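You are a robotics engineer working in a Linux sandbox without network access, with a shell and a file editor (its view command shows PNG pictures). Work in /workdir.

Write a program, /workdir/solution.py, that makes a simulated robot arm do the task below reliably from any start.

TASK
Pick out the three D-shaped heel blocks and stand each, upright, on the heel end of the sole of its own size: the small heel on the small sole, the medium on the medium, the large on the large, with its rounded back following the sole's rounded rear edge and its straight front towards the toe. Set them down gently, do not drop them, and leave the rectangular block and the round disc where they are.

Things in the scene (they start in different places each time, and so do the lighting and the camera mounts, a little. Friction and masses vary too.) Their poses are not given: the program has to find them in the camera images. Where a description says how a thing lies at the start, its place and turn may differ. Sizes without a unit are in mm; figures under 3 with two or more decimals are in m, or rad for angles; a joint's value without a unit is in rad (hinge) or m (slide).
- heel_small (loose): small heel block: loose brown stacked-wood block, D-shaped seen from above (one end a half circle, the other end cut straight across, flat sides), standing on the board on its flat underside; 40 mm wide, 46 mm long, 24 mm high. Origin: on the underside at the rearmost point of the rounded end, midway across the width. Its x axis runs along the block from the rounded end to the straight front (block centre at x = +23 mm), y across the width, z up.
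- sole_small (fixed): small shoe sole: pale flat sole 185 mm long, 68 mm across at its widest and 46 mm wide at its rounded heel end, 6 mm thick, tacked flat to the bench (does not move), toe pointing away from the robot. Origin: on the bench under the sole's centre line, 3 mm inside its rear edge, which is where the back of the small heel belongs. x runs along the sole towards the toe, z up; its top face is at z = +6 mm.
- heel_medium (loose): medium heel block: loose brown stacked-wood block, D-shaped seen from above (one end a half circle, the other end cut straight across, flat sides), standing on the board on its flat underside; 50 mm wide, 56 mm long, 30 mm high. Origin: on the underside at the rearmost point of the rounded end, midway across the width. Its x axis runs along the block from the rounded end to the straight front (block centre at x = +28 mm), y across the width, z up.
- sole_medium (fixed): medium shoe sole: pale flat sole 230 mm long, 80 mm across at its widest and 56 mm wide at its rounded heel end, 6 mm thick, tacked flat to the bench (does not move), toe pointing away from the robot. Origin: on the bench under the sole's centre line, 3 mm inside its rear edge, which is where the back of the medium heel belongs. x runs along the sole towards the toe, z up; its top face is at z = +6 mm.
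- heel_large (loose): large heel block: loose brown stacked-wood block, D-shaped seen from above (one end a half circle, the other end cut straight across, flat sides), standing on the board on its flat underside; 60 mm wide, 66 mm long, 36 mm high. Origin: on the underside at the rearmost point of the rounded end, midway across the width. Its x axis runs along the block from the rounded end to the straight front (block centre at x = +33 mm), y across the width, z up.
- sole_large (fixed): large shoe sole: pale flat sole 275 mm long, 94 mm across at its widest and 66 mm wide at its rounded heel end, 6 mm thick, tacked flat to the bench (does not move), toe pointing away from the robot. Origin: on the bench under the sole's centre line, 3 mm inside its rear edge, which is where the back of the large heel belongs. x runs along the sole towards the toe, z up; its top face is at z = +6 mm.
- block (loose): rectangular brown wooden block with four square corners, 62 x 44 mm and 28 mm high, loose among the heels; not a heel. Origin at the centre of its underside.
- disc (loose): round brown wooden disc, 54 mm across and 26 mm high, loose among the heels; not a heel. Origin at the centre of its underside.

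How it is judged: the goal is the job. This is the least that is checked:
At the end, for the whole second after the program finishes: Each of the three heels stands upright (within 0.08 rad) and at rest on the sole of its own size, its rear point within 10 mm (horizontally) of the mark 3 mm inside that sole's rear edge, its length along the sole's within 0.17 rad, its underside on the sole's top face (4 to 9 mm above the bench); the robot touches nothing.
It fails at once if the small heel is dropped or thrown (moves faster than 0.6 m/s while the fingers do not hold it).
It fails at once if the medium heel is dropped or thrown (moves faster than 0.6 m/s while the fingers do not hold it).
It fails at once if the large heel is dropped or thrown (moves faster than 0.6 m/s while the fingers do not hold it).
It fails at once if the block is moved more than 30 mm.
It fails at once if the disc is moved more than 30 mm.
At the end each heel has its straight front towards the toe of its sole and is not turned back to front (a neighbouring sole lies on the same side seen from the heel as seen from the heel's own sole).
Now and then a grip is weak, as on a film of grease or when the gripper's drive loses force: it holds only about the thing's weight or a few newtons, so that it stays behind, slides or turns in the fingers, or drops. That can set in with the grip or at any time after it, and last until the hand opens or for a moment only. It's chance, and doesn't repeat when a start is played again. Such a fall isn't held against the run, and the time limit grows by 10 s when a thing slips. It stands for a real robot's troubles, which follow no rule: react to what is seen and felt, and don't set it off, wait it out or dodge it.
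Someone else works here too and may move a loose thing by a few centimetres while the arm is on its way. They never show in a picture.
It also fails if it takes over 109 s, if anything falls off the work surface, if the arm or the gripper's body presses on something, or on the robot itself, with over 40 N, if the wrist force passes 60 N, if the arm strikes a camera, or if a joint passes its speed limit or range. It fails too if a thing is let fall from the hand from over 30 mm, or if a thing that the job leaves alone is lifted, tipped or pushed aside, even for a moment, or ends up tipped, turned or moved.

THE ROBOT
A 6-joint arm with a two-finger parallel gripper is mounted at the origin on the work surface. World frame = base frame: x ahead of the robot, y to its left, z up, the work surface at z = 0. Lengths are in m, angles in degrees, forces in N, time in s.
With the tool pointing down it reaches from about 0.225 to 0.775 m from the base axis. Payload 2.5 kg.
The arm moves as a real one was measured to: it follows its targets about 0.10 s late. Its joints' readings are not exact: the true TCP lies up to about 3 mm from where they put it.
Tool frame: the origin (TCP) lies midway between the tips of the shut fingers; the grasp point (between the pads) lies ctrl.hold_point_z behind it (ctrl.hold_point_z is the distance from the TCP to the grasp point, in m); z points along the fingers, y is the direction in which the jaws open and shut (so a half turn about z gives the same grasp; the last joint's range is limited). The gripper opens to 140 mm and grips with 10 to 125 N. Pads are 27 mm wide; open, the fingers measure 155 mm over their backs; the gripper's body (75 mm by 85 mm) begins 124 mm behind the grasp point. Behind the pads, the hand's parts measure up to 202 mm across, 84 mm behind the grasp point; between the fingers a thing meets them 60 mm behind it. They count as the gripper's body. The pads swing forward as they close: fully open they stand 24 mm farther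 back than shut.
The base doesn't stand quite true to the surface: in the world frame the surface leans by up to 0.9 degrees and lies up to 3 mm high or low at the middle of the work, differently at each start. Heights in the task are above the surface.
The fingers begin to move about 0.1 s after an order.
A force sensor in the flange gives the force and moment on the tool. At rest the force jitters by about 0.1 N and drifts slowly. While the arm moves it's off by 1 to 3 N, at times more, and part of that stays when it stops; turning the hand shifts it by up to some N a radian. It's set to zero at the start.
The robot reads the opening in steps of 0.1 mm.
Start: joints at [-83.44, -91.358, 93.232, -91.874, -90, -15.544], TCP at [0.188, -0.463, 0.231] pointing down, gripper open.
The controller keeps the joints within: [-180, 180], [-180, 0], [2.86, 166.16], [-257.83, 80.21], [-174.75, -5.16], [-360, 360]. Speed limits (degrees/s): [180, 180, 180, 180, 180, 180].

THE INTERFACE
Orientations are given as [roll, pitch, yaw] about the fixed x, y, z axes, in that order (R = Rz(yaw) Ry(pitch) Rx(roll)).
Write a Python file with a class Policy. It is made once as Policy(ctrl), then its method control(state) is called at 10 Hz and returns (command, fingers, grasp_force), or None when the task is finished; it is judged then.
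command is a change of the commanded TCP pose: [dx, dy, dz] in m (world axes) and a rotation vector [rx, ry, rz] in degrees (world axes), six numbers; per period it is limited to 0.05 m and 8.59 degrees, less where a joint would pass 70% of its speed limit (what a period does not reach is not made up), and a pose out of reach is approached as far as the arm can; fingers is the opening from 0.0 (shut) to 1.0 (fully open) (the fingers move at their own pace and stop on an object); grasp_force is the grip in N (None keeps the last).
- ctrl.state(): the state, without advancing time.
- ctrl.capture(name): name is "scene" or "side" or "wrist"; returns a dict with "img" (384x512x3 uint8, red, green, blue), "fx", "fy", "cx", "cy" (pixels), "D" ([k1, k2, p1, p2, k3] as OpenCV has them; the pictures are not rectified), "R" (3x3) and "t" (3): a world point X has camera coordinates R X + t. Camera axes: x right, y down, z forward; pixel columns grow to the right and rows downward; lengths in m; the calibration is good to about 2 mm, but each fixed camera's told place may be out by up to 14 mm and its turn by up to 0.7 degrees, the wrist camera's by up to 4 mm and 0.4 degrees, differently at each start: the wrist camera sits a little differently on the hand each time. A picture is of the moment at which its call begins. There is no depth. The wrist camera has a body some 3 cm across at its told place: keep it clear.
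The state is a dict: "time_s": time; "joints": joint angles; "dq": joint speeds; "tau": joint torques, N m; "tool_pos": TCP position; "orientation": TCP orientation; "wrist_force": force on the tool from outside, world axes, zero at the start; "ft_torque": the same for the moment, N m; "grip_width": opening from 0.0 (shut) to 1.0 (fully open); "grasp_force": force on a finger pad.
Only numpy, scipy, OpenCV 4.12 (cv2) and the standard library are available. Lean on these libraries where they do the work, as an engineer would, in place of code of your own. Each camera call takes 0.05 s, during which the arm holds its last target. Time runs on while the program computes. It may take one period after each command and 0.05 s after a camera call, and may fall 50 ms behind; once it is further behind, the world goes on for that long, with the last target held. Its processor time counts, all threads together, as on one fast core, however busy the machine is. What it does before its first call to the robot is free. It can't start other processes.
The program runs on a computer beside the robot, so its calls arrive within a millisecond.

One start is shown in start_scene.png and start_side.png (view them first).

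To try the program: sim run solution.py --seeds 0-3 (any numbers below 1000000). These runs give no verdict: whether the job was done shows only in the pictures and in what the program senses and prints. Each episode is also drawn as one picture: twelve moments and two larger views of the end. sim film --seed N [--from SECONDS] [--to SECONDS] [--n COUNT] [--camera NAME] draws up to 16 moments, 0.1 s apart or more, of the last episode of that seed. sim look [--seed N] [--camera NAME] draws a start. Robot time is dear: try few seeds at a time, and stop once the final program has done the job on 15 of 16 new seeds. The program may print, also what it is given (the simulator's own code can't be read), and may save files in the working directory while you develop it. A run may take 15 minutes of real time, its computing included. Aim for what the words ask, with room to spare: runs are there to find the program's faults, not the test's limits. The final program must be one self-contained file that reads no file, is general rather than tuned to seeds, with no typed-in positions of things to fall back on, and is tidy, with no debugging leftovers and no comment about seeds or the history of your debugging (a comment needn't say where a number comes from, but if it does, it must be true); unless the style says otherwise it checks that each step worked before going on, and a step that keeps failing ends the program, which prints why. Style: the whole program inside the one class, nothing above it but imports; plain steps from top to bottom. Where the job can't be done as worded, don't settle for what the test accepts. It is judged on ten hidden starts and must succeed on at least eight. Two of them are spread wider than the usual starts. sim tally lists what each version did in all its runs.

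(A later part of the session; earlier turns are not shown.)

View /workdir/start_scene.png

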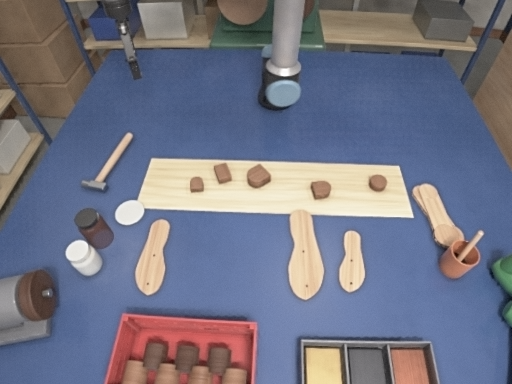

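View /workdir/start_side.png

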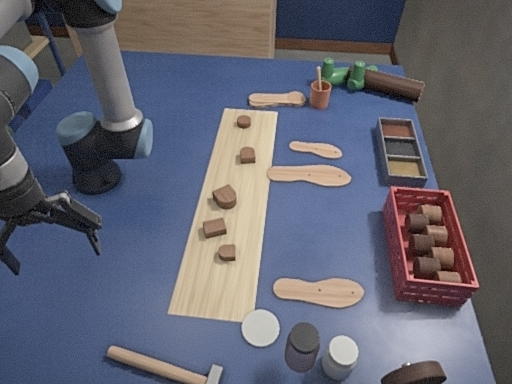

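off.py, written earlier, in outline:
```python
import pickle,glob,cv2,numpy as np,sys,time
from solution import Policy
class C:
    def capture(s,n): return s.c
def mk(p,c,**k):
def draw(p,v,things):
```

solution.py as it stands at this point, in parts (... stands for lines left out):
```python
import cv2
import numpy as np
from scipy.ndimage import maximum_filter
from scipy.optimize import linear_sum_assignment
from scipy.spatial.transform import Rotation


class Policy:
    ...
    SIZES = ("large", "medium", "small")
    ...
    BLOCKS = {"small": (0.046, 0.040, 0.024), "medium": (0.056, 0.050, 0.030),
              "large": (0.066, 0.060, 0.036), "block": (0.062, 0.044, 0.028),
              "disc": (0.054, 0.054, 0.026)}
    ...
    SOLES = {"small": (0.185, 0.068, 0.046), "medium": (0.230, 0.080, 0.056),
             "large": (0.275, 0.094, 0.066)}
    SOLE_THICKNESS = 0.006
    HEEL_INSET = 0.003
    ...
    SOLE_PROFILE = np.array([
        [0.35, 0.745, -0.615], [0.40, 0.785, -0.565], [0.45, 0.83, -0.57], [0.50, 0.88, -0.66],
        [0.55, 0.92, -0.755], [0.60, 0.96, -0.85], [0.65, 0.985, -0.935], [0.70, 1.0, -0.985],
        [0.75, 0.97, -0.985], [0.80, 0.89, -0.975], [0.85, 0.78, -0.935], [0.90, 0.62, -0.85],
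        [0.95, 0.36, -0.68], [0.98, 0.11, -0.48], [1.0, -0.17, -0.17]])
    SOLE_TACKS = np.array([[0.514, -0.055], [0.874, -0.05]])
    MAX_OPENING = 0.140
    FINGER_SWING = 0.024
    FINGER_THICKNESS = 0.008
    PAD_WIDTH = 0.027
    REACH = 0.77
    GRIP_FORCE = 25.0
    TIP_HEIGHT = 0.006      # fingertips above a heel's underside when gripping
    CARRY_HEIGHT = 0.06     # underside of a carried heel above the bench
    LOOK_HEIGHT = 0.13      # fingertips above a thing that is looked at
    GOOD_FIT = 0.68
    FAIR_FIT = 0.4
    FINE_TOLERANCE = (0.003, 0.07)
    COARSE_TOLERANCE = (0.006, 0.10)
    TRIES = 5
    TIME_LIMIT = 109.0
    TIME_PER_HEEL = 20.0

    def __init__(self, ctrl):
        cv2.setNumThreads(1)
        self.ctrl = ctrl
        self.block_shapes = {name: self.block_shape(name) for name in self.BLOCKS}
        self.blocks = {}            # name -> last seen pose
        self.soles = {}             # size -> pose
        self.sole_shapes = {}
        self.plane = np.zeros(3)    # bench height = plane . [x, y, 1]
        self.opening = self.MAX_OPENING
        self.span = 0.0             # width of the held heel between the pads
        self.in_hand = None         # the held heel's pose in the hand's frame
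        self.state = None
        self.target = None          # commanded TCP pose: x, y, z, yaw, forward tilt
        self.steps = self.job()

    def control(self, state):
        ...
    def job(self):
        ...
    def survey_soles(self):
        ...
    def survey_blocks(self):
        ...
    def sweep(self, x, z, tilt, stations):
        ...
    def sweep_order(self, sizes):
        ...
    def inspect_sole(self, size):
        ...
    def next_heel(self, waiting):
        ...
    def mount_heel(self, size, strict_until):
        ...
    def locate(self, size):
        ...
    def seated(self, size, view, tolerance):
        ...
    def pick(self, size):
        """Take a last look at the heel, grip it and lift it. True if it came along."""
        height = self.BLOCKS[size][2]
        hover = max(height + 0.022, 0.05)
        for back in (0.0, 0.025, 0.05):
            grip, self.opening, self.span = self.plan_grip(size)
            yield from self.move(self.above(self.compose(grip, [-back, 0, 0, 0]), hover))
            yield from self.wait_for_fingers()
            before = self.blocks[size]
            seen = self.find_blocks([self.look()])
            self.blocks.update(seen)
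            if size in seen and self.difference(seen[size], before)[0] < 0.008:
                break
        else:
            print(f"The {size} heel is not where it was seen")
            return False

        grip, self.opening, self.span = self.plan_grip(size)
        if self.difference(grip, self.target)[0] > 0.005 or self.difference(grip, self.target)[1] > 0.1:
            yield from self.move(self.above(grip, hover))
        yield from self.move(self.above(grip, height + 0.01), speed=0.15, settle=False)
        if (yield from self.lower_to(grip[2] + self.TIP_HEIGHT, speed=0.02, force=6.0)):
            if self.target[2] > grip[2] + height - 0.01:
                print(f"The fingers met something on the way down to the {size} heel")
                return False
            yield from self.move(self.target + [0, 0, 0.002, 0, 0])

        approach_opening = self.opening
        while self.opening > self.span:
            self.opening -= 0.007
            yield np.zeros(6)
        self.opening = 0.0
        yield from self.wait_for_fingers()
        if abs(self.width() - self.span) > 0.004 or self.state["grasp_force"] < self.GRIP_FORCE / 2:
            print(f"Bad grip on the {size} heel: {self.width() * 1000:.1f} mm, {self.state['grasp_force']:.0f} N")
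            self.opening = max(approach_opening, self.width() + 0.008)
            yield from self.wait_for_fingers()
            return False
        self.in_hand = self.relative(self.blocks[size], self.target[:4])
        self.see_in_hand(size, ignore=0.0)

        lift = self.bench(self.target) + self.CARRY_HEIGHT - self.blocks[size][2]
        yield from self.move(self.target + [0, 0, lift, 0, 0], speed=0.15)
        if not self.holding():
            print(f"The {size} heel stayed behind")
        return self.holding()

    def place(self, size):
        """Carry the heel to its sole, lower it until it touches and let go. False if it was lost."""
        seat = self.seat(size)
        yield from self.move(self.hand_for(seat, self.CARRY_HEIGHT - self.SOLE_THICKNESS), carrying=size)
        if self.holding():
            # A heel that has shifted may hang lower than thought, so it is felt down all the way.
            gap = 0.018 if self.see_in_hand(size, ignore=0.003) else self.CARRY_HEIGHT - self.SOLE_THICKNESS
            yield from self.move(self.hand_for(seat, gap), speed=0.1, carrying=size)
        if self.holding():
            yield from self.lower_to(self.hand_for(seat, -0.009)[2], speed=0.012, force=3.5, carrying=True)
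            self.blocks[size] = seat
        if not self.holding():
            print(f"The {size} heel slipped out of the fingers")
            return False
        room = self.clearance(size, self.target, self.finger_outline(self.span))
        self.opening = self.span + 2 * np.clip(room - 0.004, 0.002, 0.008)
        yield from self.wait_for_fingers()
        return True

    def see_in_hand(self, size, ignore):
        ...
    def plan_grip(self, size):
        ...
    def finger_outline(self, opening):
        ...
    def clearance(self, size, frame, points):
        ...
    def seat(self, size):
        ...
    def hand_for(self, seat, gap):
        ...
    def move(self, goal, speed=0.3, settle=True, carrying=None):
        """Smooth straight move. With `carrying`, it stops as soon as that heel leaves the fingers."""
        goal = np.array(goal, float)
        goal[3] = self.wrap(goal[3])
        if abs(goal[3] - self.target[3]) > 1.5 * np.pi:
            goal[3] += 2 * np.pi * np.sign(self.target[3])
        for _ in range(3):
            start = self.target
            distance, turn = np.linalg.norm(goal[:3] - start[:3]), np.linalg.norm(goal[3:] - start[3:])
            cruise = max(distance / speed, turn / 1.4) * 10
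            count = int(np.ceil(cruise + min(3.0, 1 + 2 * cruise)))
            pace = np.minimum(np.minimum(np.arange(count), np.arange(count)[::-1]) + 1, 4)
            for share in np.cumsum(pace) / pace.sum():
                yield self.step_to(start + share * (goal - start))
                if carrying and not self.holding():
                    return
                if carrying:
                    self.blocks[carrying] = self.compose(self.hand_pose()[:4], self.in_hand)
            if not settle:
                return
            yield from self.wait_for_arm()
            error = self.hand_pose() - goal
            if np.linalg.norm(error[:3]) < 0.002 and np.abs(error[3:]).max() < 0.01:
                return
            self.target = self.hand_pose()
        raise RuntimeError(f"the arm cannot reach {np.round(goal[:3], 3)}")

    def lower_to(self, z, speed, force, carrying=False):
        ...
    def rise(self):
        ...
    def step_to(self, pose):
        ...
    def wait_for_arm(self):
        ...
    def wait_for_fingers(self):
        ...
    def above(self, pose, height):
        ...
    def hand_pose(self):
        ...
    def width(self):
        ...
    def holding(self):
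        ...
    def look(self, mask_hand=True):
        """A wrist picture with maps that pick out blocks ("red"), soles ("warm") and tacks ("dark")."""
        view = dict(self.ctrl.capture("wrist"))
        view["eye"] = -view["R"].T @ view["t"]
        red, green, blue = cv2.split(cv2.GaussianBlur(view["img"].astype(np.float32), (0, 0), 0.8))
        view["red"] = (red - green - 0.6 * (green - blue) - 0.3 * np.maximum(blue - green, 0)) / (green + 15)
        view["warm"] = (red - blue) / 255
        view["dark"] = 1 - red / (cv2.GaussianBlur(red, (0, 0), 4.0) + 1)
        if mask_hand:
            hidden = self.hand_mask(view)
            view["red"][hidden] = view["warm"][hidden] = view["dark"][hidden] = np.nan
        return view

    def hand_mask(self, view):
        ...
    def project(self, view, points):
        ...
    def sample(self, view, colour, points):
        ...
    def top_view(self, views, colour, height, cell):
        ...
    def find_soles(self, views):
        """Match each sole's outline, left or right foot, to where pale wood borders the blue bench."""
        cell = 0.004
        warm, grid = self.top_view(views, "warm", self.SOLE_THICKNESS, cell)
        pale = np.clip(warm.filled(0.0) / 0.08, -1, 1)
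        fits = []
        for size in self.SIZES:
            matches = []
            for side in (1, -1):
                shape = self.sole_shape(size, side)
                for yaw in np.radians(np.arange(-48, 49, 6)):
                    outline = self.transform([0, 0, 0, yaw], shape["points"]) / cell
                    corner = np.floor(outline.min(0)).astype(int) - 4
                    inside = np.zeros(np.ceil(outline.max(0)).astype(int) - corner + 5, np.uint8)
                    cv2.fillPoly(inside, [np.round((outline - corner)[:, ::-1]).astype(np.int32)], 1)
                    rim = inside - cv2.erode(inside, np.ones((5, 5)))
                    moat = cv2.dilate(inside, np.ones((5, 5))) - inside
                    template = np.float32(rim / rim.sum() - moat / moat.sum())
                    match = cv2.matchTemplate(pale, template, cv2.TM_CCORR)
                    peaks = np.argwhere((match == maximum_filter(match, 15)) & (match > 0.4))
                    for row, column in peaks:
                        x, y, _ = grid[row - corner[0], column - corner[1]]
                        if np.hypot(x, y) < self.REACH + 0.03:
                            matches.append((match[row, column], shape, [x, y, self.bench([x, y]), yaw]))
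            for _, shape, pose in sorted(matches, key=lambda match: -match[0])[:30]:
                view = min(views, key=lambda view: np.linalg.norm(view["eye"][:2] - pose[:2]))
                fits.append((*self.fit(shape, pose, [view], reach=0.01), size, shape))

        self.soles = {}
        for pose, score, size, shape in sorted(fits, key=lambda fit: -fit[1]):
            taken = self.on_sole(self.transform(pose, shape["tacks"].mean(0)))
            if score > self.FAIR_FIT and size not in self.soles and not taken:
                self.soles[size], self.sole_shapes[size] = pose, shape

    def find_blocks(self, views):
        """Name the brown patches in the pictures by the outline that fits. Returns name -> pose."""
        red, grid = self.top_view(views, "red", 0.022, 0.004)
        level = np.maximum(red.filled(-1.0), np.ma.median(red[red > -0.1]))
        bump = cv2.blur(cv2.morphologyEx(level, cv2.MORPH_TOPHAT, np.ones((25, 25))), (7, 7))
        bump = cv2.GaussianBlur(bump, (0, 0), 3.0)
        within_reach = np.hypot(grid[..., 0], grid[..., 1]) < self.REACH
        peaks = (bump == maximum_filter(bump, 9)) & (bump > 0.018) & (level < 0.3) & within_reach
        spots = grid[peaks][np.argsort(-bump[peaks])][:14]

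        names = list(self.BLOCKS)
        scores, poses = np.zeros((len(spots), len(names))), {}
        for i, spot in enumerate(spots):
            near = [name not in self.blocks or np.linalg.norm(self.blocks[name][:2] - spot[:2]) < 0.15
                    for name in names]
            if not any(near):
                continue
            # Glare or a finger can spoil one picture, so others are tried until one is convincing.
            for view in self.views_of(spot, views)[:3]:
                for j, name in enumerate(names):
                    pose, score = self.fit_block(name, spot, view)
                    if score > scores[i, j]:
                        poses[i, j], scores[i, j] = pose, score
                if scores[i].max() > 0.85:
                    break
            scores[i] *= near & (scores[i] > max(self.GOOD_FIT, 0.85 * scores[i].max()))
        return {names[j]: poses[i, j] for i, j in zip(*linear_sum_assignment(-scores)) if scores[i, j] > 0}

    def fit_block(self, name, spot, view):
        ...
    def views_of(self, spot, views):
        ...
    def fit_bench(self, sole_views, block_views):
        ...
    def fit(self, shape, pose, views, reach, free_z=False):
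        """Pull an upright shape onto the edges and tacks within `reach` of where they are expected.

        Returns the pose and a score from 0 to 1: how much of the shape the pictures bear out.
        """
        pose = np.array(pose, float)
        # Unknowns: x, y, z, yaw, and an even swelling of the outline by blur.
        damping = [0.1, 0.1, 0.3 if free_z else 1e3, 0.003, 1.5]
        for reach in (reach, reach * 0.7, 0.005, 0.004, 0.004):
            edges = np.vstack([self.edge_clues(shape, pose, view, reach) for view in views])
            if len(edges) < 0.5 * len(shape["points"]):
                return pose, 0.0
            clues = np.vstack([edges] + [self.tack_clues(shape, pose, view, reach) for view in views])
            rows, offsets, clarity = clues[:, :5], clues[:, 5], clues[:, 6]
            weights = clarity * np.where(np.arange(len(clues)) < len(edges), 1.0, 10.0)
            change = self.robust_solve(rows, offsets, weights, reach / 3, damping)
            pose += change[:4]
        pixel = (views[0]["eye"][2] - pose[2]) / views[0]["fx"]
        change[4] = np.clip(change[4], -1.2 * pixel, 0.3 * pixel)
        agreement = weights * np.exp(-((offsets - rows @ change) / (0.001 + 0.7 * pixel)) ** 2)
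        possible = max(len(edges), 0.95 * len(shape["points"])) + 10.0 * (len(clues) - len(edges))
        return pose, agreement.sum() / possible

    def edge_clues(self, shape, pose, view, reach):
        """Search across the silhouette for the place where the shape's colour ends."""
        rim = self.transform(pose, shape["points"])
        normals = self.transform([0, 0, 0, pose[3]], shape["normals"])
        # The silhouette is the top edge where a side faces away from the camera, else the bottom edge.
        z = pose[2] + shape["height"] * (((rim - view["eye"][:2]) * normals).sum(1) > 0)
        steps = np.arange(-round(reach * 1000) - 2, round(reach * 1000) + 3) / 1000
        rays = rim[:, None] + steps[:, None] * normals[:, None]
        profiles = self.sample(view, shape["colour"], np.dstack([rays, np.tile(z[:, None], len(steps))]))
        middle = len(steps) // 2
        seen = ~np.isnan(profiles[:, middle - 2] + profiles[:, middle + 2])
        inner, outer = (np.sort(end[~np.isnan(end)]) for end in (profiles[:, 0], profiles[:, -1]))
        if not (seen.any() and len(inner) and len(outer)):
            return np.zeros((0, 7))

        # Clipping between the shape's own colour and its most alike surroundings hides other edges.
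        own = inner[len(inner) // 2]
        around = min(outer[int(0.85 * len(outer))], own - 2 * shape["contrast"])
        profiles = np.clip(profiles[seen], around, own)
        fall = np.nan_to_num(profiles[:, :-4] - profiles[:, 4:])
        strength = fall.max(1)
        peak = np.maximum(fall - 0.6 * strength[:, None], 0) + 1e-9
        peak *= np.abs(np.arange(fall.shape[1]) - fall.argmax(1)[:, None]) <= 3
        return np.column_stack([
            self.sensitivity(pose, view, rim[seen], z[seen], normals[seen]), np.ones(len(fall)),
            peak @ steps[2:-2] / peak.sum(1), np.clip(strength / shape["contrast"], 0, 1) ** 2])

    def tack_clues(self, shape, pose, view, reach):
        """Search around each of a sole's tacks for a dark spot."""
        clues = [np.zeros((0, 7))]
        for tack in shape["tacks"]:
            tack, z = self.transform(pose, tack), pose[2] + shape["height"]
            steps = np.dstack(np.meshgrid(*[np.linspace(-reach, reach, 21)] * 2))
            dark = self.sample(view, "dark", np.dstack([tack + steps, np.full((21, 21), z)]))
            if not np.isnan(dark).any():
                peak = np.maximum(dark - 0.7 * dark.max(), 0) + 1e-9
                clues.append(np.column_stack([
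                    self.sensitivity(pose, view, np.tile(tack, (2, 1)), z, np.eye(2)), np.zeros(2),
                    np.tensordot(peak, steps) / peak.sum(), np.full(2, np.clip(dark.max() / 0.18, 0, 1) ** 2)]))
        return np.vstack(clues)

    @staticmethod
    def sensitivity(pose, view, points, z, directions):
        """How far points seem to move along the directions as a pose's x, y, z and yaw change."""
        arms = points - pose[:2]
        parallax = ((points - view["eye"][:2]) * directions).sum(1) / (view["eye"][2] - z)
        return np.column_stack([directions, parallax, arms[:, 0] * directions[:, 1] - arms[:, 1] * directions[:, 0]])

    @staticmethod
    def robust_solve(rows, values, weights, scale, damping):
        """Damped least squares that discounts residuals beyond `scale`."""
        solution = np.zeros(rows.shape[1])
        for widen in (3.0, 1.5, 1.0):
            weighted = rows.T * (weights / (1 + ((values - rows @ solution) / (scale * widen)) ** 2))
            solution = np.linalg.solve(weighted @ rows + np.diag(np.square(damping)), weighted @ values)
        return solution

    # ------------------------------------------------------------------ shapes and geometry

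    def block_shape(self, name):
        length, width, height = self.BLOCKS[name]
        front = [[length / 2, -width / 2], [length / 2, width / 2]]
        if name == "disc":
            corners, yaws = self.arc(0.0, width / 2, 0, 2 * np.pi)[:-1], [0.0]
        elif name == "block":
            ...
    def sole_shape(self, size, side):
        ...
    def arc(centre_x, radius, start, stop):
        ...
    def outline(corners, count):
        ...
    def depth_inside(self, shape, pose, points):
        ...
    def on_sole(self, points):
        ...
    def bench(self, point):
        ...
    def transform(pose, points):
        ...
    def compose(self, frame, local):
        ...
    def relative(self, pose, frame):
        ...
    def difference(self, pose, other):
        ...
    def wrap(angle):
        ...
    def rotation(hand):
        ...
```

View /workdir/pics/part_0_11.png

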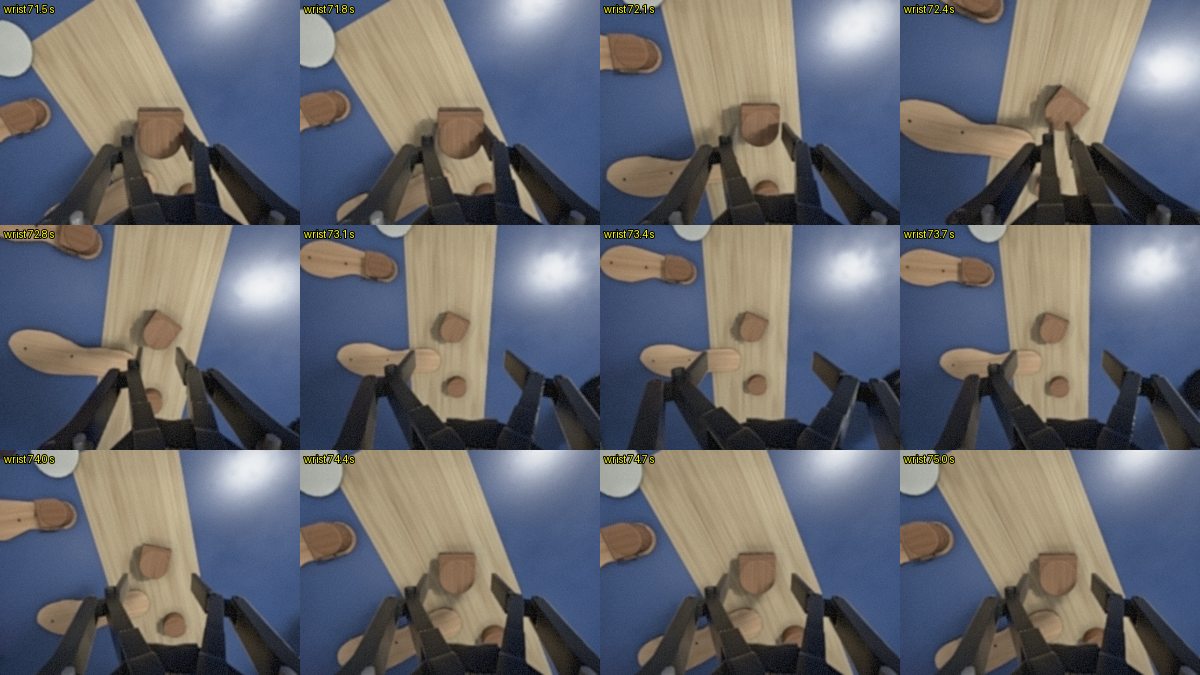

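```bash
cd /workdir; python3 - <<'E'
from off import *
mx=[]
for f in sorted(glob.glob('data/r_*.pk')):
    d=pickle.load(open(f,'rb')); t=d['tr']; dz=np.diff(t[:,9])
    for v in (-.0012,-.002):
        k=np.abs(dz-v)<1e-6; idx=np.where(k)[0]
        for g in np.split(idx,np.where(np.diff(idx)>1)[0]+1):
            if len(g)>6: mx.append((v,(t[g[0]:g[-1]-1,6]-t[g[0],6]).max()))
mx=np.array(mx)
for v in (-.0012,-.002): print(v,np.sort(mx[mx[:,0]==v,1])[-6:],(mx[:,0]==v).sum())
class P(Policy):
    def fit(s,sh,*a,**k):
        r=super().fit(sh,*a,**k); s.all.append((r[1],r[0],sh)); return r
for f in sorted(glob.glob('data/r_*.pk')):
    d=pickle.load(open(f,'rb')); p=P(C()); p.all=[]; p.find_soles([mk(p,c) for c in d['V'][:3]])
    true=[max(a[0] for a in p.all if a[2] is p.sole_shapes[n] and np.allclose(a[1],q)) for n,q in p.soles.items()]
    off=[a[0] for a in p.all if not p.on_sole(p.transform(a[1],a[2]['tacks'].mean(0)))]
    wrong=[a[0] for a in p.all if all(p.difference(a[1],q)[0]>.008 for q in p.soles.values())]
    print(f,np.round(true,2).tolist(),'clutter %.2f wrong %.2f'%(max(off+[0]),max(wrong+[0])))
E
```

```text
-0.0012 [1.4 1.4 1.5 1.5 1.7 1.8] 32
-0.002 [1.4 1.4 1.5 1.5 1.5 1.6] 34
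data/r_352061.pk [0.95, 0.9, 0.86] clutter 0.46 wrong 0.50
data/r_368592.pk [0.95, 0.94, 0.9] clutter 0.44 wrong 0.54
data/r_378890.pk [0.96, 0.75, 0.72] clutter 0.45 wrong 0.57
data/r_390944.pk [0.81, 0.74, 0.74] clutter 0.44 wrong 0.51
data/r_398887.pk [0.96, 0.93, 0.64] clutter 0.44 wrong 0.59
data/r_400272.pk [0.97, 0.87, 0.85] clutter 0.44 wrong 0.54
data/r_400996.pk [0.94, 0.89, 0.87] clutter 0.41 wrong 0.60
data/r_402959.pk [0.95, 0.95, 0.83] clutter 0.46 wrong 0.60
data/r_410886.pk [0.86, 0.82, 0.62] clutter 0.46 wrong 0.49
data/r_414262.pk [0.96, 0.93, 0.8] clutter 0.34 wrong 0.61
data/r_422218.pk [0.91, 0.9, 0.81] clutter 0.40 wrong 0.51
```

```bash
cd /workdir; python3 - <<'E'
s=open('solution.py').read()
def R(a,b):
    global s
    assert s.count(a)==1,a
    s=s.replace(a,b)
R("< len(edges), 1.0, 10.0)","< len(edges), 1.0, self.TACK_WEIGHT)")
R("+ 10.0 * (len(clues)","+ self.TACK_WEIGHT * (len(clues)")
R("-match[0])[:30]","-match[0])[:90]")
R("(match > 0.4)","(match > 0.3)")
R('''    GOOD_FIT = 0.68
    FAIR_FIT = 0.4
    FINE_TOLERANCE = (0.003, 0.07)
''','''    GOOD_FIT = 0.68         # score that tells one block from another
    FAIR_FIT = 0.4          # score that confirms a sole, or the heel in the hand
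    TACK_WEIGHT = 25.0      # a tack counts as this many points of an outline
    FINE_TOLERANCE = (0.003, 0.07)      # shift and turn of a heel on its sole
''')
R('''        goal[3] = self.wrap(goal[3])
        if abs(goal[3] - self.target[3]) > 1.5 * np.pi:
            goal[3] += 2 * np.pi * np.sign(self.target[3])
''','''        # The hand turns the short way round, unless that would wind up the last joint.
        goal[3] = self.target[3] + self.wrap(goal[3] - self.target[3])
        if abs(goal[3]) > 1.3 * np.pi:
            goal[3] = self.wrap(goal[3])
''')
R("self.hand_for(seat, -0.009)[2], speed=0.012, force=3.5","self.hand_for(seat, -0.015)[2], speed=0.012, force=4.0")
R('''        """Search across the silhouette for the place where the shape's colour ends."""''','''        """Search across the silhouette for the place where the shape's colour ends.

        One row per point: its sensitivity to the five unknowns, the offset found and how clear it is.
        """''')
R('''for a dark spot."""''','''for a dark spot. Two rows per tack, laid out as for edges."""''')
R('''        approach_opening = self.opening
        while self.opening > self.span:
            self.opening -= 0.007
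            yield np.zeros(6)
        self.opening = 0.0
        yield from self.wait_for_fingers()
        if abs(self.width() - self.span) > 0.004 or self.state["grasp_force"] < self.GRIP_FORCE / 2:
            print(f"Bad grip on the {size} heel: {self.width() * 1000:.1f} mm, {self.state['grasp_force']:.0f} N")
            self.opening = max(approach_opening, self.width() + 0.008)
            yield from self.wait_for_fingers()
            return False
''','''        if not (yield from self.close_on(size)):
            return False
''')
R('''    def place(self''','''    def close_on(self, size):
        """Close the fingers slowly. If the width or the force is wrong, open again and return False."""
        approach_opening = self.opening
        while self.opening > self.span:
            self.opening -= 0.007
            yield np.zeros(6)
        self.opening = 0.0
        yield from self.wait_for_fingers()
        if abs(self.width() - self.span) < 0.004 and self.state["grasp_force"] > self.GRIP_FORCE / 2:
            return True
        print(f"Bad grip on the {size} heel: {self.width() * 1000:.1f} mm, {self.state['grasp_force']:.0f} N")
        self.opening = max(approach_opening, self.width() + 0.008)
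        yield from self.wait_for_fingers()
        return False

    def place(self''')
R('''        if self.difference(grip, self.target)[0] > 0.005 or self.difference(grip, self.target)[1] > 0.1:''','''        shift, turn = self.difference(grip, self.target)
        if shift > 0.005 or turn > 0.1:''')
open('solution.py','w').write(s)
E
python3 - <<'E'
from off import *
class P(Policy):
    def fit(s,sh,*a,**k):
        r=super().fit(sh,*a,**k); s.all.append((r[1],r[0],sh)); return r
def paint(c,x1):
    c=dict(c); im=c['img'].copy(); v,u=np.mgrid[:384,:512]
    ray=np.dstack([(u-c['cx'])/c['fx'],(v-c['cy'])/c['fy'],np.ones(u.shape)])@c['R']; eye=-c['R'].T@c['t']; X=eye+ray*(-eye[2]/ray[...,2:])
    col=np.median(im[(abs(X[...,0]-.48)<.02)&(abs(X[...,1])<.3)],0)
    a=np.clip((im[...,2].astype(float)-im[...,0]+25)/30,0,1)*((X[...,0]>.5)&(X[...,0]<x1)&(abs(X[...,1])<.42)); a=cv2.GaussianBlur(a,(0,0),.8)[...,None]
    c['img']=(im*(1-a)+col*a).astype(np.uint8); return c
for f in sorted(glob.glob('data/r_*.pk')):
  d=pickle.load(open(f,'rb')); ref=None
  for x1 in (0,.59):
    p=P(C()); p.all=[]; t=time.time(); p.find_soles([mk(p,paint(c,x1)) for c in d['V'][:3]]); ref=ref or p.soles
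    true=[max(a[0] for a in p.all if a[2] is p.sole_shapes[n] and np.allclose(a[1],q)) for n,q in p.soles.items()]
    off=[a[0] for a in p.all if not p.on_sole(p.transform(a[1],a[2]['tacks'].mean(0)))]
    wrong=[a[0] for a in p.all if all(p.difference(a[1],q)[0]>.008 for q in p.soles.values())]
    print(f[7:13],x1,np.round(true,2).tolist(),'clutter %.2f wrong %.2f'%(max(off+[0]),max(wrong+[0])),[round(float(p.difference(q,ref[n])[0]*1e3),1) for n,q in p.soles.items()],'%.1f'%(time.time()-t))
E
```

```text
352061 0 [0.95, 0.9, 0.87] clutter 0.57 wrong 0.57 [0.0, 0.0, 0.0] 2.2
352061 0.59 [0.9, 0.9, 0.83] clutter 0.57 wrong 0.57 [0.1, 0.0, 0.1] 2.3
368592 0 [0.96, 0.95, 0.89] clutter 0.39 wrong 0.52 [0.0, 0.0, 0.0] 2.9
368592 0.59 [0.96, 0.89, 0.89] clutter 0.39 wrong 0.51 [0.0, 0.1, 0.0] 3.0
378890 0 [0.97, 0.81, 0.8] clutter 0.56 wrong 0.56 [0.0, 0.0, 0.0] 2.4
378890 0.59 [0.91, 0.78, 0.76] clutter 0.56 wrong 0.56 [0.1, 5.6, 0.1] 2.8
390944 0 [0.8, 0.79, 0.76] clutter 0.56 wrong 0.56 [0.0, 0.0, 0.0] 2.6
390944 0.59 [0.77, 0.76, 0.76] clutter 0.56 wrong 0.56 [0.2, 0.1, 0.0] 2.6
398887 0 [0.96, 0.94, 0.74] clutter 0.48 wrong 0.56 [0.0, 0.0, 0.0] 2.8
398887 0.59 [0.96, 0.94, 0.69] clutter 0.48 wrong 0.55 [0.0, 0.0, 0.1] 2.7
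400272 0 [0.97, 0.87, 0.87] clutter 0.52 wrong 0.58 [0.0, 0.0, 0.0] 2.1
400272 0.59 [0.93, 0.83, 0.82] clutter 0.52 wrong 0.57 [0.1, 0.1, 0.1] 2.1
400996 0 [0.95, 0.9, 0.87] clutter 0.52 wrong 0.57 [0.0, 0.0, 0.0] 2.6
400996 0.59 [0.95, 0.89, 0.87] clutter 0.52 wrong 0.57 [0.0, 0.1, 0.0] 2.7
402959 0 [0.96, 0.96, 0.86] clutter 0.46 wrong 0.57 [0.0, 0.0, 0.0] 2.4
402959 0.59 [0.96, 0.91, 0.84] clutter 0.46 wrong 0.58 [0.0, 0.1, 0.0] 2.3
410886 0 [0.86, 0.82, 0.62] clutter 0.55 wrong 0.55 [0.0, 0.0, 0.0] 2.5
410886 0.59 [0.82, 0.82, 0.56] clutter 0.55 wrong 0.55 [0.0, 0.2, 0.3] 2.7
414262 0 [0.97, 0.93, 0.84] clutter 0.39 wrong 0.57 [0.0, 0.0, 0.0] 2.4
414262 0.59 [0.93, 0.92, 0.81] clutter 0.42 wrong 0.57 [0.0, 0.2, 4.4] 2.7
422218 0 [0.92, 0.92, 0.85] clutter 0.54 wrong 0.54 [0.0, 0.0, 0.0] 2.0
422218 0.59 [0.92, 0.89, 0.83] clutter 0.54 wrong 0.54 [0.0, 0.3, 0.0] 2.6
```

```bash
cd /workdir; python3 - <<'E'
s=open('solution.py').read()
def R(a,b):
    global s
    assert s.count(a)==1,a
    s=s.replace(a,b)
R('''        view["dark"] = 1 - red / (cv2.GaussianBlur(red, (0, 0), 4.0) + 1)
''','''        ring = cv2.circle(np.zeros((9, 9), np.uint8), (4, 4), 4, 1)
        view["dark"] = 1 - red / (cv2.erode(red, ring) + 1)
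''')
R("np.clip(dark.max() / 0.18, 0, 1)","np.clip(dark.max() / 0.15, 0, 1)")
R("TACK_WEIGHT = 25.0","TACK_WEIGHT = 15.0")
open('solution.py','w').write(s)
E
cat > off6.py <<'E'
from off import *
class P(Policy):
    def fit(s,sh,*a,**k):
        r=super().fit(sh,*a,**k); s.all.append((r[1],r[0],sh)); return r
    def sole_shape(s,n,side): return dict(super().sole_shape(n,side),side=side,n=n)
def paint(c,x1):
    c=dict(c); im=c['img'].copy(); v,u=np.mgrid[:384,:512]
    ray=np.dstack([(u-c['cx'])/c['fx'],(v-c['cy'])/c['fy'],np.ones(u.shape)])@c['R']; eye=-c['R'].T@c['t']; X=eye+ray*(-eye[2]/ray[...,2:])
    col=np.median(im[(abs(X[...,0]-.48)<.02)&(abs(X[...,1])<.3)],0)
    a=np.clip((im[...,2].astype(float)-im[...,0]+25)/30,0,1)*((X[...,0]>.5)&(X[...,0]<x1)&(abs(X[...,1])<.42)); a=cv2.GaussianBlur(a,(0,0),.8)[...,None]
    c['img']=(im*(1-a)+col*a).astype(np.uint8); return c
T=[]
for f in sorted(glob.glob('data/r_*.pk')):
  d=pickle.load(open(f,'rb')); ref=None
  for x1 in (0,.59):
    p=P(C()); p.all=[]; V=[mk(p,paint(c,x1)) for c in d['V'][:3]]; t=time.time(); p.find_soles(V); t=time.time()-t; ref=ref or p.soles
    true={n[0]+'%+d'%p.sole_shapes[n]['side']:'%.2f/%.2f'%tuple(max([0]+[a[0] for a in p.all if a[2]['n']==n and a[2]['side']==k*p.sole_shapes[n]['side'] and p.difference(a[1],q)[0]<.02]) for k in (1,-1)) for n,q in sorted(p.soles.items())}
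    off=[a[0] for a in p.all if not p.on_sole(p.transform(a[1],a[2]['tacks'].mean(0)))]
    wrong=[a[0] for a in p.all if all(p.difference(a[1],q)[0]>.008 for q in p.soles.values())]
    print(f[7:13],'%.2f'%x1,true,'clutter %.2f wrong %.2f'%(max(off+[0]),max(wrong+[0])),[round(float(p.difference(q,ref[n])[0]*1e3),1) for n,q in sorted(p.soles.items())],'%.1f'%t)
    if x1==0:
      for n,q in p.soles.items():
        if q[0]<.55:
          for c in d['V'][8:20]:
            if np.linalg.norm(c['st']['tool_pos']-q[:3]-[0,0,.13])<.025:
                v=mk(p,c); a,s=p.fit(p.sole_shapes[n],q,[v],.012); im=draw(p,v,[('%.2f'%s,p.sole_shapes[n],a)]); T.append(im[:480,380:620]); break
T+=[T[0]*0]*(-len(T)%6)
cv2.imwrite('m.png',np.vstack([np.hstack(T[i:i+6]) for i in range(0,len(T),6)]))
E
OMP_NUM_THREADS=1 python3 off6.py
```

View /workdir/m.png

```text
352061 0.00 {'l+1': '0.90/0.48', 'm-1': '0.89/0.48', 's+1': '0.95/0.58'} clutter 0.35 wrong 0.56 [0.0, 0.0, 0.0] 1.9
352061 0.59 {'l+1': '0.89/0.47', 'm-1': '0.84/0.43', 's+1': '0.88/0.52'} clutter 0.35 wrong 0.54 [0.0, 0.2, 0.2] 2.2
368592 0.00 {'l+1': '0.96/0.50', 'm-1': '0.92/0.50', 's+1': '0.96/0.57'} clutter 0.31 wrong 0.55 [0.0, 0.0, 0.0] 2.3
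368592 0.59 {'l+1': '0.96/0.50', 'm-1': '0.92/0.50', 's+1': '0.89/0.51'} clutter 0.31 wrong 0.53 [0.0, 0.0, 0.1] 1.8
378890 0.00 {'l+1': '0.77/0.00', 'm-1': '0.96/0.56', 's+1': '0.75/0.40'} clutter 0.30 wrong 0.56 [0.0, 0.0, 0.0] 2.3
378890 0.59 {'l+1': '0.74/0.00', 'm-1': '0.89/0.53', 's+1': '0.71/0.42'} clutter 0.30 wrong 0.48 [0.1, 0.2, 0.1] 2.2
390944 0.00 {'l+1': '0.77/0.00', 'm-1': '0.85/0.45', 's+1': '0.76/0.39'} clutter 0.32 wrong 0.51 [0.0, 0.0, 0.0] 2.2
390944 0.59 {'l+1': '0.75/0.00', 'm-1': '0.85/0.45', 's+1': '0.71/0.39'} clutter 0.32 wrong 0.50 [0.2, 0.0, 0.2] 2.0
398887 0.00 {'l+1': '0.93/0.51', 'm-1': '0.96/0.55', 's+1': '0.68/0.38'} clutter 0.32 wrong 0.58 [0.0, 0.0, 0.0] 2.4
398887 0.59 {'l+1': '0.93/0.51', 'm-1': '0.96/0.55', 's+1': '0.63/0.42'} clutter 0.32 wrong 0.58 [0.0, 0.0, 0.1] 2.5
400272 0.00 {'l+1': '0.89/0.22', 'm-1': '0.83/0.41', 's+1': '0.96/0.58'} clutter 0.35 wrong 0.59 [0.0, 0.0, 0.0] 2.0
400272 0.59 {'l+1': '0.83/0.22', 'm-1': '0.76/0.35', 's+1': '0.92/0.54'} clutter 0.35 wrong 0.58 [0.1, 0.1, 0.1] 2.1
400996 0.00 {'l+1': '0.89/0.50', 'm-1': '0.89/0.53', 's+1': '0.93/0.54'} clutter 0.35 wrong 0.61 [0.0, 0.0, 0.0] 2.0
400996 0.59 {'l+1': '0.89/0.50', 'm-1': '0.89/0.53', 's+1': '0.93/0.54'} clutter 0.35 wrong 0.61 [0.2, 0.0, 0.0] 2.1
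402959 0.00 {'l+1': '0.85/0.38', 'm-1': '0.95/0.55', 's+1': '0.95/0.59'} clutter 0.31 wrong 0.59 [0.0, 0.0, 0.0] 2.2
402959 0.59 {'l+1': '0.82/0.00', 'm-1': '0.89/0.49', 's+1': '0.95/0.59'} clutter 0.31 wrong 0.60 [0.2, 0.2, 0.0] 2.2
410886 0.00 {'l+1': '0.83/0.20', 'm-1': '0.62/0.33', 's+1': '0.86/0.49'} clutter 0.34 wrong 0.48 [0.0, 0.0, 0.0] 2.4
410886 0.59 {'l+1': '0.77/0.00', 'm-1': '0.54/0.17', 's+1': '0.86/0.49'} clutter 0.34 wrong 0.48 [0.3, 0.4, 0.0] 2.3
414262 0.00 {'l+1': '0.82/0.00', 'm-1': '0.94/0.54', 's+1': '0.96/0.59'} clutter 0.30 wrong 0.61 [0.0, 0.0, 0.0] 2.4
414262 0.59 {'l+1': '0.78/0.00', 'm-1': '0.94/0.54', 's+1': '0.89/0.50'} clutter 0.30 wrong 0.60 [0.0, 0.0, 0.2] 2.3
422218 0.00 {'l+1': '0.90/0.46', 'm-1': '0.91/0.52', 's+1': '0.83/0.45'} clutter 0.30 wrong 0.52 [0.0, 0.0, 0.0] 2.4
422218 0.59 {'l+1': '0.90/0.46', 'm-1': '0.87/0.45', 's+1': '0.80/0.41'} clutter 0.30 wrong 0.48 [0.0, 0.5, 0.0] 2.5
```

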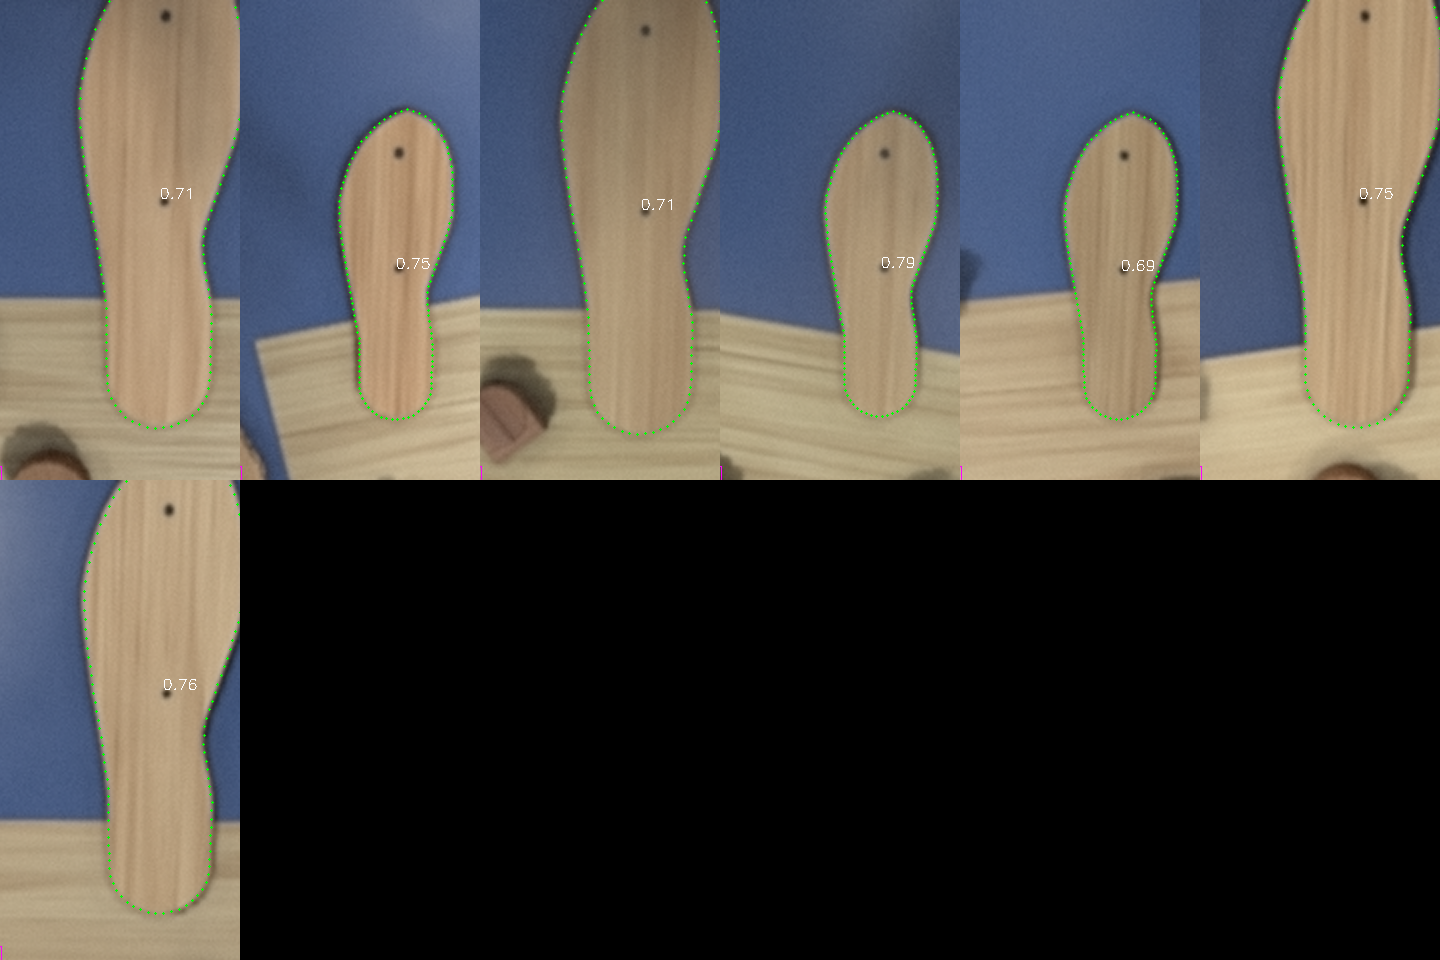

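```bash
cd /workdir; python3 - <<'E'
s=open('solution.py').read()
def B(a,b,new):
    global s
    i=s.index(a); j=s.index(b); s=s[:i]+new+s[j:]
B("        fits = []\n        for size in self.SIZES:","        self.soles = {}\n        for pose",'''        within_reach = np.hypot(grid[..., 0], grid[..., 1]) < self.REACH + 0.03
        yaws = np.radians(np.arange(-48, 49, 6))
        fits = []
        for size, side in product(self.SIZES, (1, -1)):
            shape = self.sole_shape(size, side)
            matches = np.array([self.match_outline(pale, self.transform([0, 0, 0, yaw], shape["points"]) / cell)
                                for yaw in yaws])
            best = matches.max(0)
            peaks = (best == maximum_filter(best, 7)) & within_reach
            for row, column in np.argwhere(peaks)[np.argsort(-best[peaks])][:20]:
                spot, yaw = grid[row, column, :2], yaws[matches[:, row, column].argmax()]
                view = min(views, key=lambda view: np.linalg.norm(view["eye"][:2] - spot))
                fits.append((*self.fit(shape, [*spot, self.bench(spot), yaw], [view], reach=0.012), size, shape))

''')
s=s.replace('''    def find_blocks(''','''    @staticmethod
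    def match_outline(image, outline):
        """How much higher a map is just inside an outline than just outside, with its origin at each cell."""
        corner = np.floor(outline.min(0)).astype(int) - 4
        inside = np.zeros(np.ceil(outline.max(0)).astype(int) - corner + 5, np.uint8)
        cv2.fillPoly(inside, [np.round((outline - corner)[:, ::-1]).astype(np.int32)], 1)
        rim = inside - cv2.erode(inside, np.ones((5, 5)))
        moat = cv2.dilate(inside, np.ones((5, 5))) - inside
        kernel = np.float32(rim / rim.sum() - moat / moat.sum())
        return cv2.filter2D(image, -1, kernel, anchor=(-corner[::-1]).tolist(), borderType=cv2.BORDER_CONSTANT)

    def find_blocks(''')
s=s.replace("import cv2\n","from itertools import product\n\nimport cv2\n",1)
open('solution.py','w').write(s)
E
OMP_NUM_THREADS=1 python3 off6.py; python3 - <<'E'
from off import *
d=pickle.load(open('data/d_391753.pk','rb')); p=Policy(C()); p.find_soles([mk(p,c) for c in d['wrist'][:4]]); print({n:(q*U,p.sole_shapes[n]['tacks'][0,1]) for n,q in p.soles.items()})
E
```

```text
352061 0.00 {'l+1': '0.90/0.48', 'm-1': '0.88/0.48', 's+1': '0.95/0.58'} clutter 0.35 wrong 0.56 [0.0, 0.0, 0.0] 1.7
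352061 0.59 {'l+1': '0.88/0.47', 'm-1': '0.84/0.43', 's+1': '0.88/0.52'} clutter 0.35 wrong 0.54 [0.0, 0.2, 0.2] 1.7
368592 0.00 {'l+1': '0.94/0.50', 'm-1': '0.91/0.50', 's+1': '0.95/0.57'} clutter 0.31 wrong 0.55 [0.0, 0.0, 0.0] 1.3
368592 0.59 {'l+1': '0.94/0.50', 'm-1': '0.91/0.50', 's+1': '0.88/0.51'} clutter 0.31 wrong 0.52 [0.0, 0.0, 0.1] 1.4
378890 0.00 {'l+1': '0.77/0.00', 'm-1': '0.96/0.56', 's+1': '0.75/0.39'} clutter 0.31 wrong 0.56 [0.0, 0.0, 0.0] 1.5
378890 0.59 {'l+1': '0.74/0.00', 'm-1': '0.89/0.53', 's+1': '0.71/0.41'} clutter 0.31 wrong 0.48 [0.1, 0.1, 0.1] 1.4
390944 0.00 {'l+1': '0.77/0.00', 'm-1': '0.85/0.45', 's+1': '0.76/0.39'} clutter 0.31 wrong 0.51 [0.0, 0.0, 0.0] 1.7
390944 0.59 {'l+1': '0.75/0.00', 'm-1': '0.85/0.45', 's+1': '0.71/0.00'} clutter 0.31 wrong 0.51 [0.2, 0.0, 0.2] 1.4
398887 0.00 {'l+1': '0.93/0.51', 'm-1': '0.95/0.55', 's+1': '0.68/0.00'} clutter 0.32 wrong 0.58 [0.0, 0.0, 0.0] 1.6
398887 0.59 {'l+1': '0.93/0.51', 'm-1': '0.95/0.55', 's+1': '0.63/0.32'} clutter 0.32 wrong 0.56 [0.0, 0.0, 0.1] 1.7
400272 0.00 {'l+1': '0.89/0.43', 'm-1': '0.83/0.41', 's+1': '0.96/0.58'} clutter 0.35 wrong 0.59 [0.0, 0.0, 0.0] 1.6
400272 0.59 {'l+1': '0.83/0.39', 'm-1': '0.76/0.00', 's+1': '0.91/0.54'} clutter 0.35 wrong 0.58 [0.1, 0.1, 0.1] 1.6
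400996 0.00 {'l+1': '0.89/0.50', 'm-1': '0.89/0.53', 's+1': '0.93/0.54'} clutter 0.35 wrong 0.61 [0.0, 0.0, 0.0] 1.6
400996 0.59 {'l+1': '0.89/0.50', 'm-1': '0.89/0.53', 's+1': '0.93/0.54'} clutter 0.35 wrong 0.61 [0.2, 0.0, 0.0] 1.5
402959 0.00 {'l+1': '0.85/0.38', 'm-1': '0.95/0.55', 's+1': '0.95/0.59'} clutter 0.31 wrong 0.59 [0.0, 0.0, 0.0] 1.6
402959 0.59 {'l+1': '0.82/0.00', 'm-1': '0.89/0.49', 's+1': '0.95/0.59'} clutter 0.31 wrong 0.60 [0.0, 0.2, 0.0] 1.7
410886 0.00 {'l+1': '0.83/0.00', 'm-1': '0.62/0.33', 's+1': '0.85/0.49'} clutter 0.34 wrong 0.48 [0.0, 0.0, 0.0] 1.4
410886 0.59 {'l+1': '0.78/0.00', 'm-1': '0.54/0.00', 's+1': '0.85/0.49'} clutter 0.34 wrong 0.48 [0.3, 0.4, 0.0] 1.3
414262 0.00 {'l+1': '0.82/0.36', 'm-1': '0.94/0.54', 's+1': '0.96/0.59'} clutter 0.30 wrong 0.60 [0.0, 0.0, 0.0] 1.6
414262 0.59 {'l+1': '0.78/0.00', 'm-1': '0.94/0.54', 's+1': '0.89/0.49'} clutter 0.30 wrong 0.60 [0.0, 0.0, 0.2] 1.6
422218 0.00 {'l+1': '0.90/0.46', 'm-1': '0.91/0.52', 's+1': '0.83/0.36'} clutter 0.30 wrong 0.52 [0.0, 0.0, 0.0] 1.5
422218 0.59 {'l+1': '0.90/0.46', 'm-1': '0.87/0.45', 's+1': '0.80/0.42'} clutter 0.30 wrong 0.49 [0.0, 0.5, 0.0] 1.7
{'small': (array([ 652. , -319.7,   -0. ,   -4. ]), np.float64(-0.0018700000000000001)), 'large': (array([649.4, -13.3,  -0. ,   6.8]), np.float64(-0.002585)), 'medium': (array([512. , 265.3,  -0. ,  -4.3]), np.float64(0.0022))}
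```

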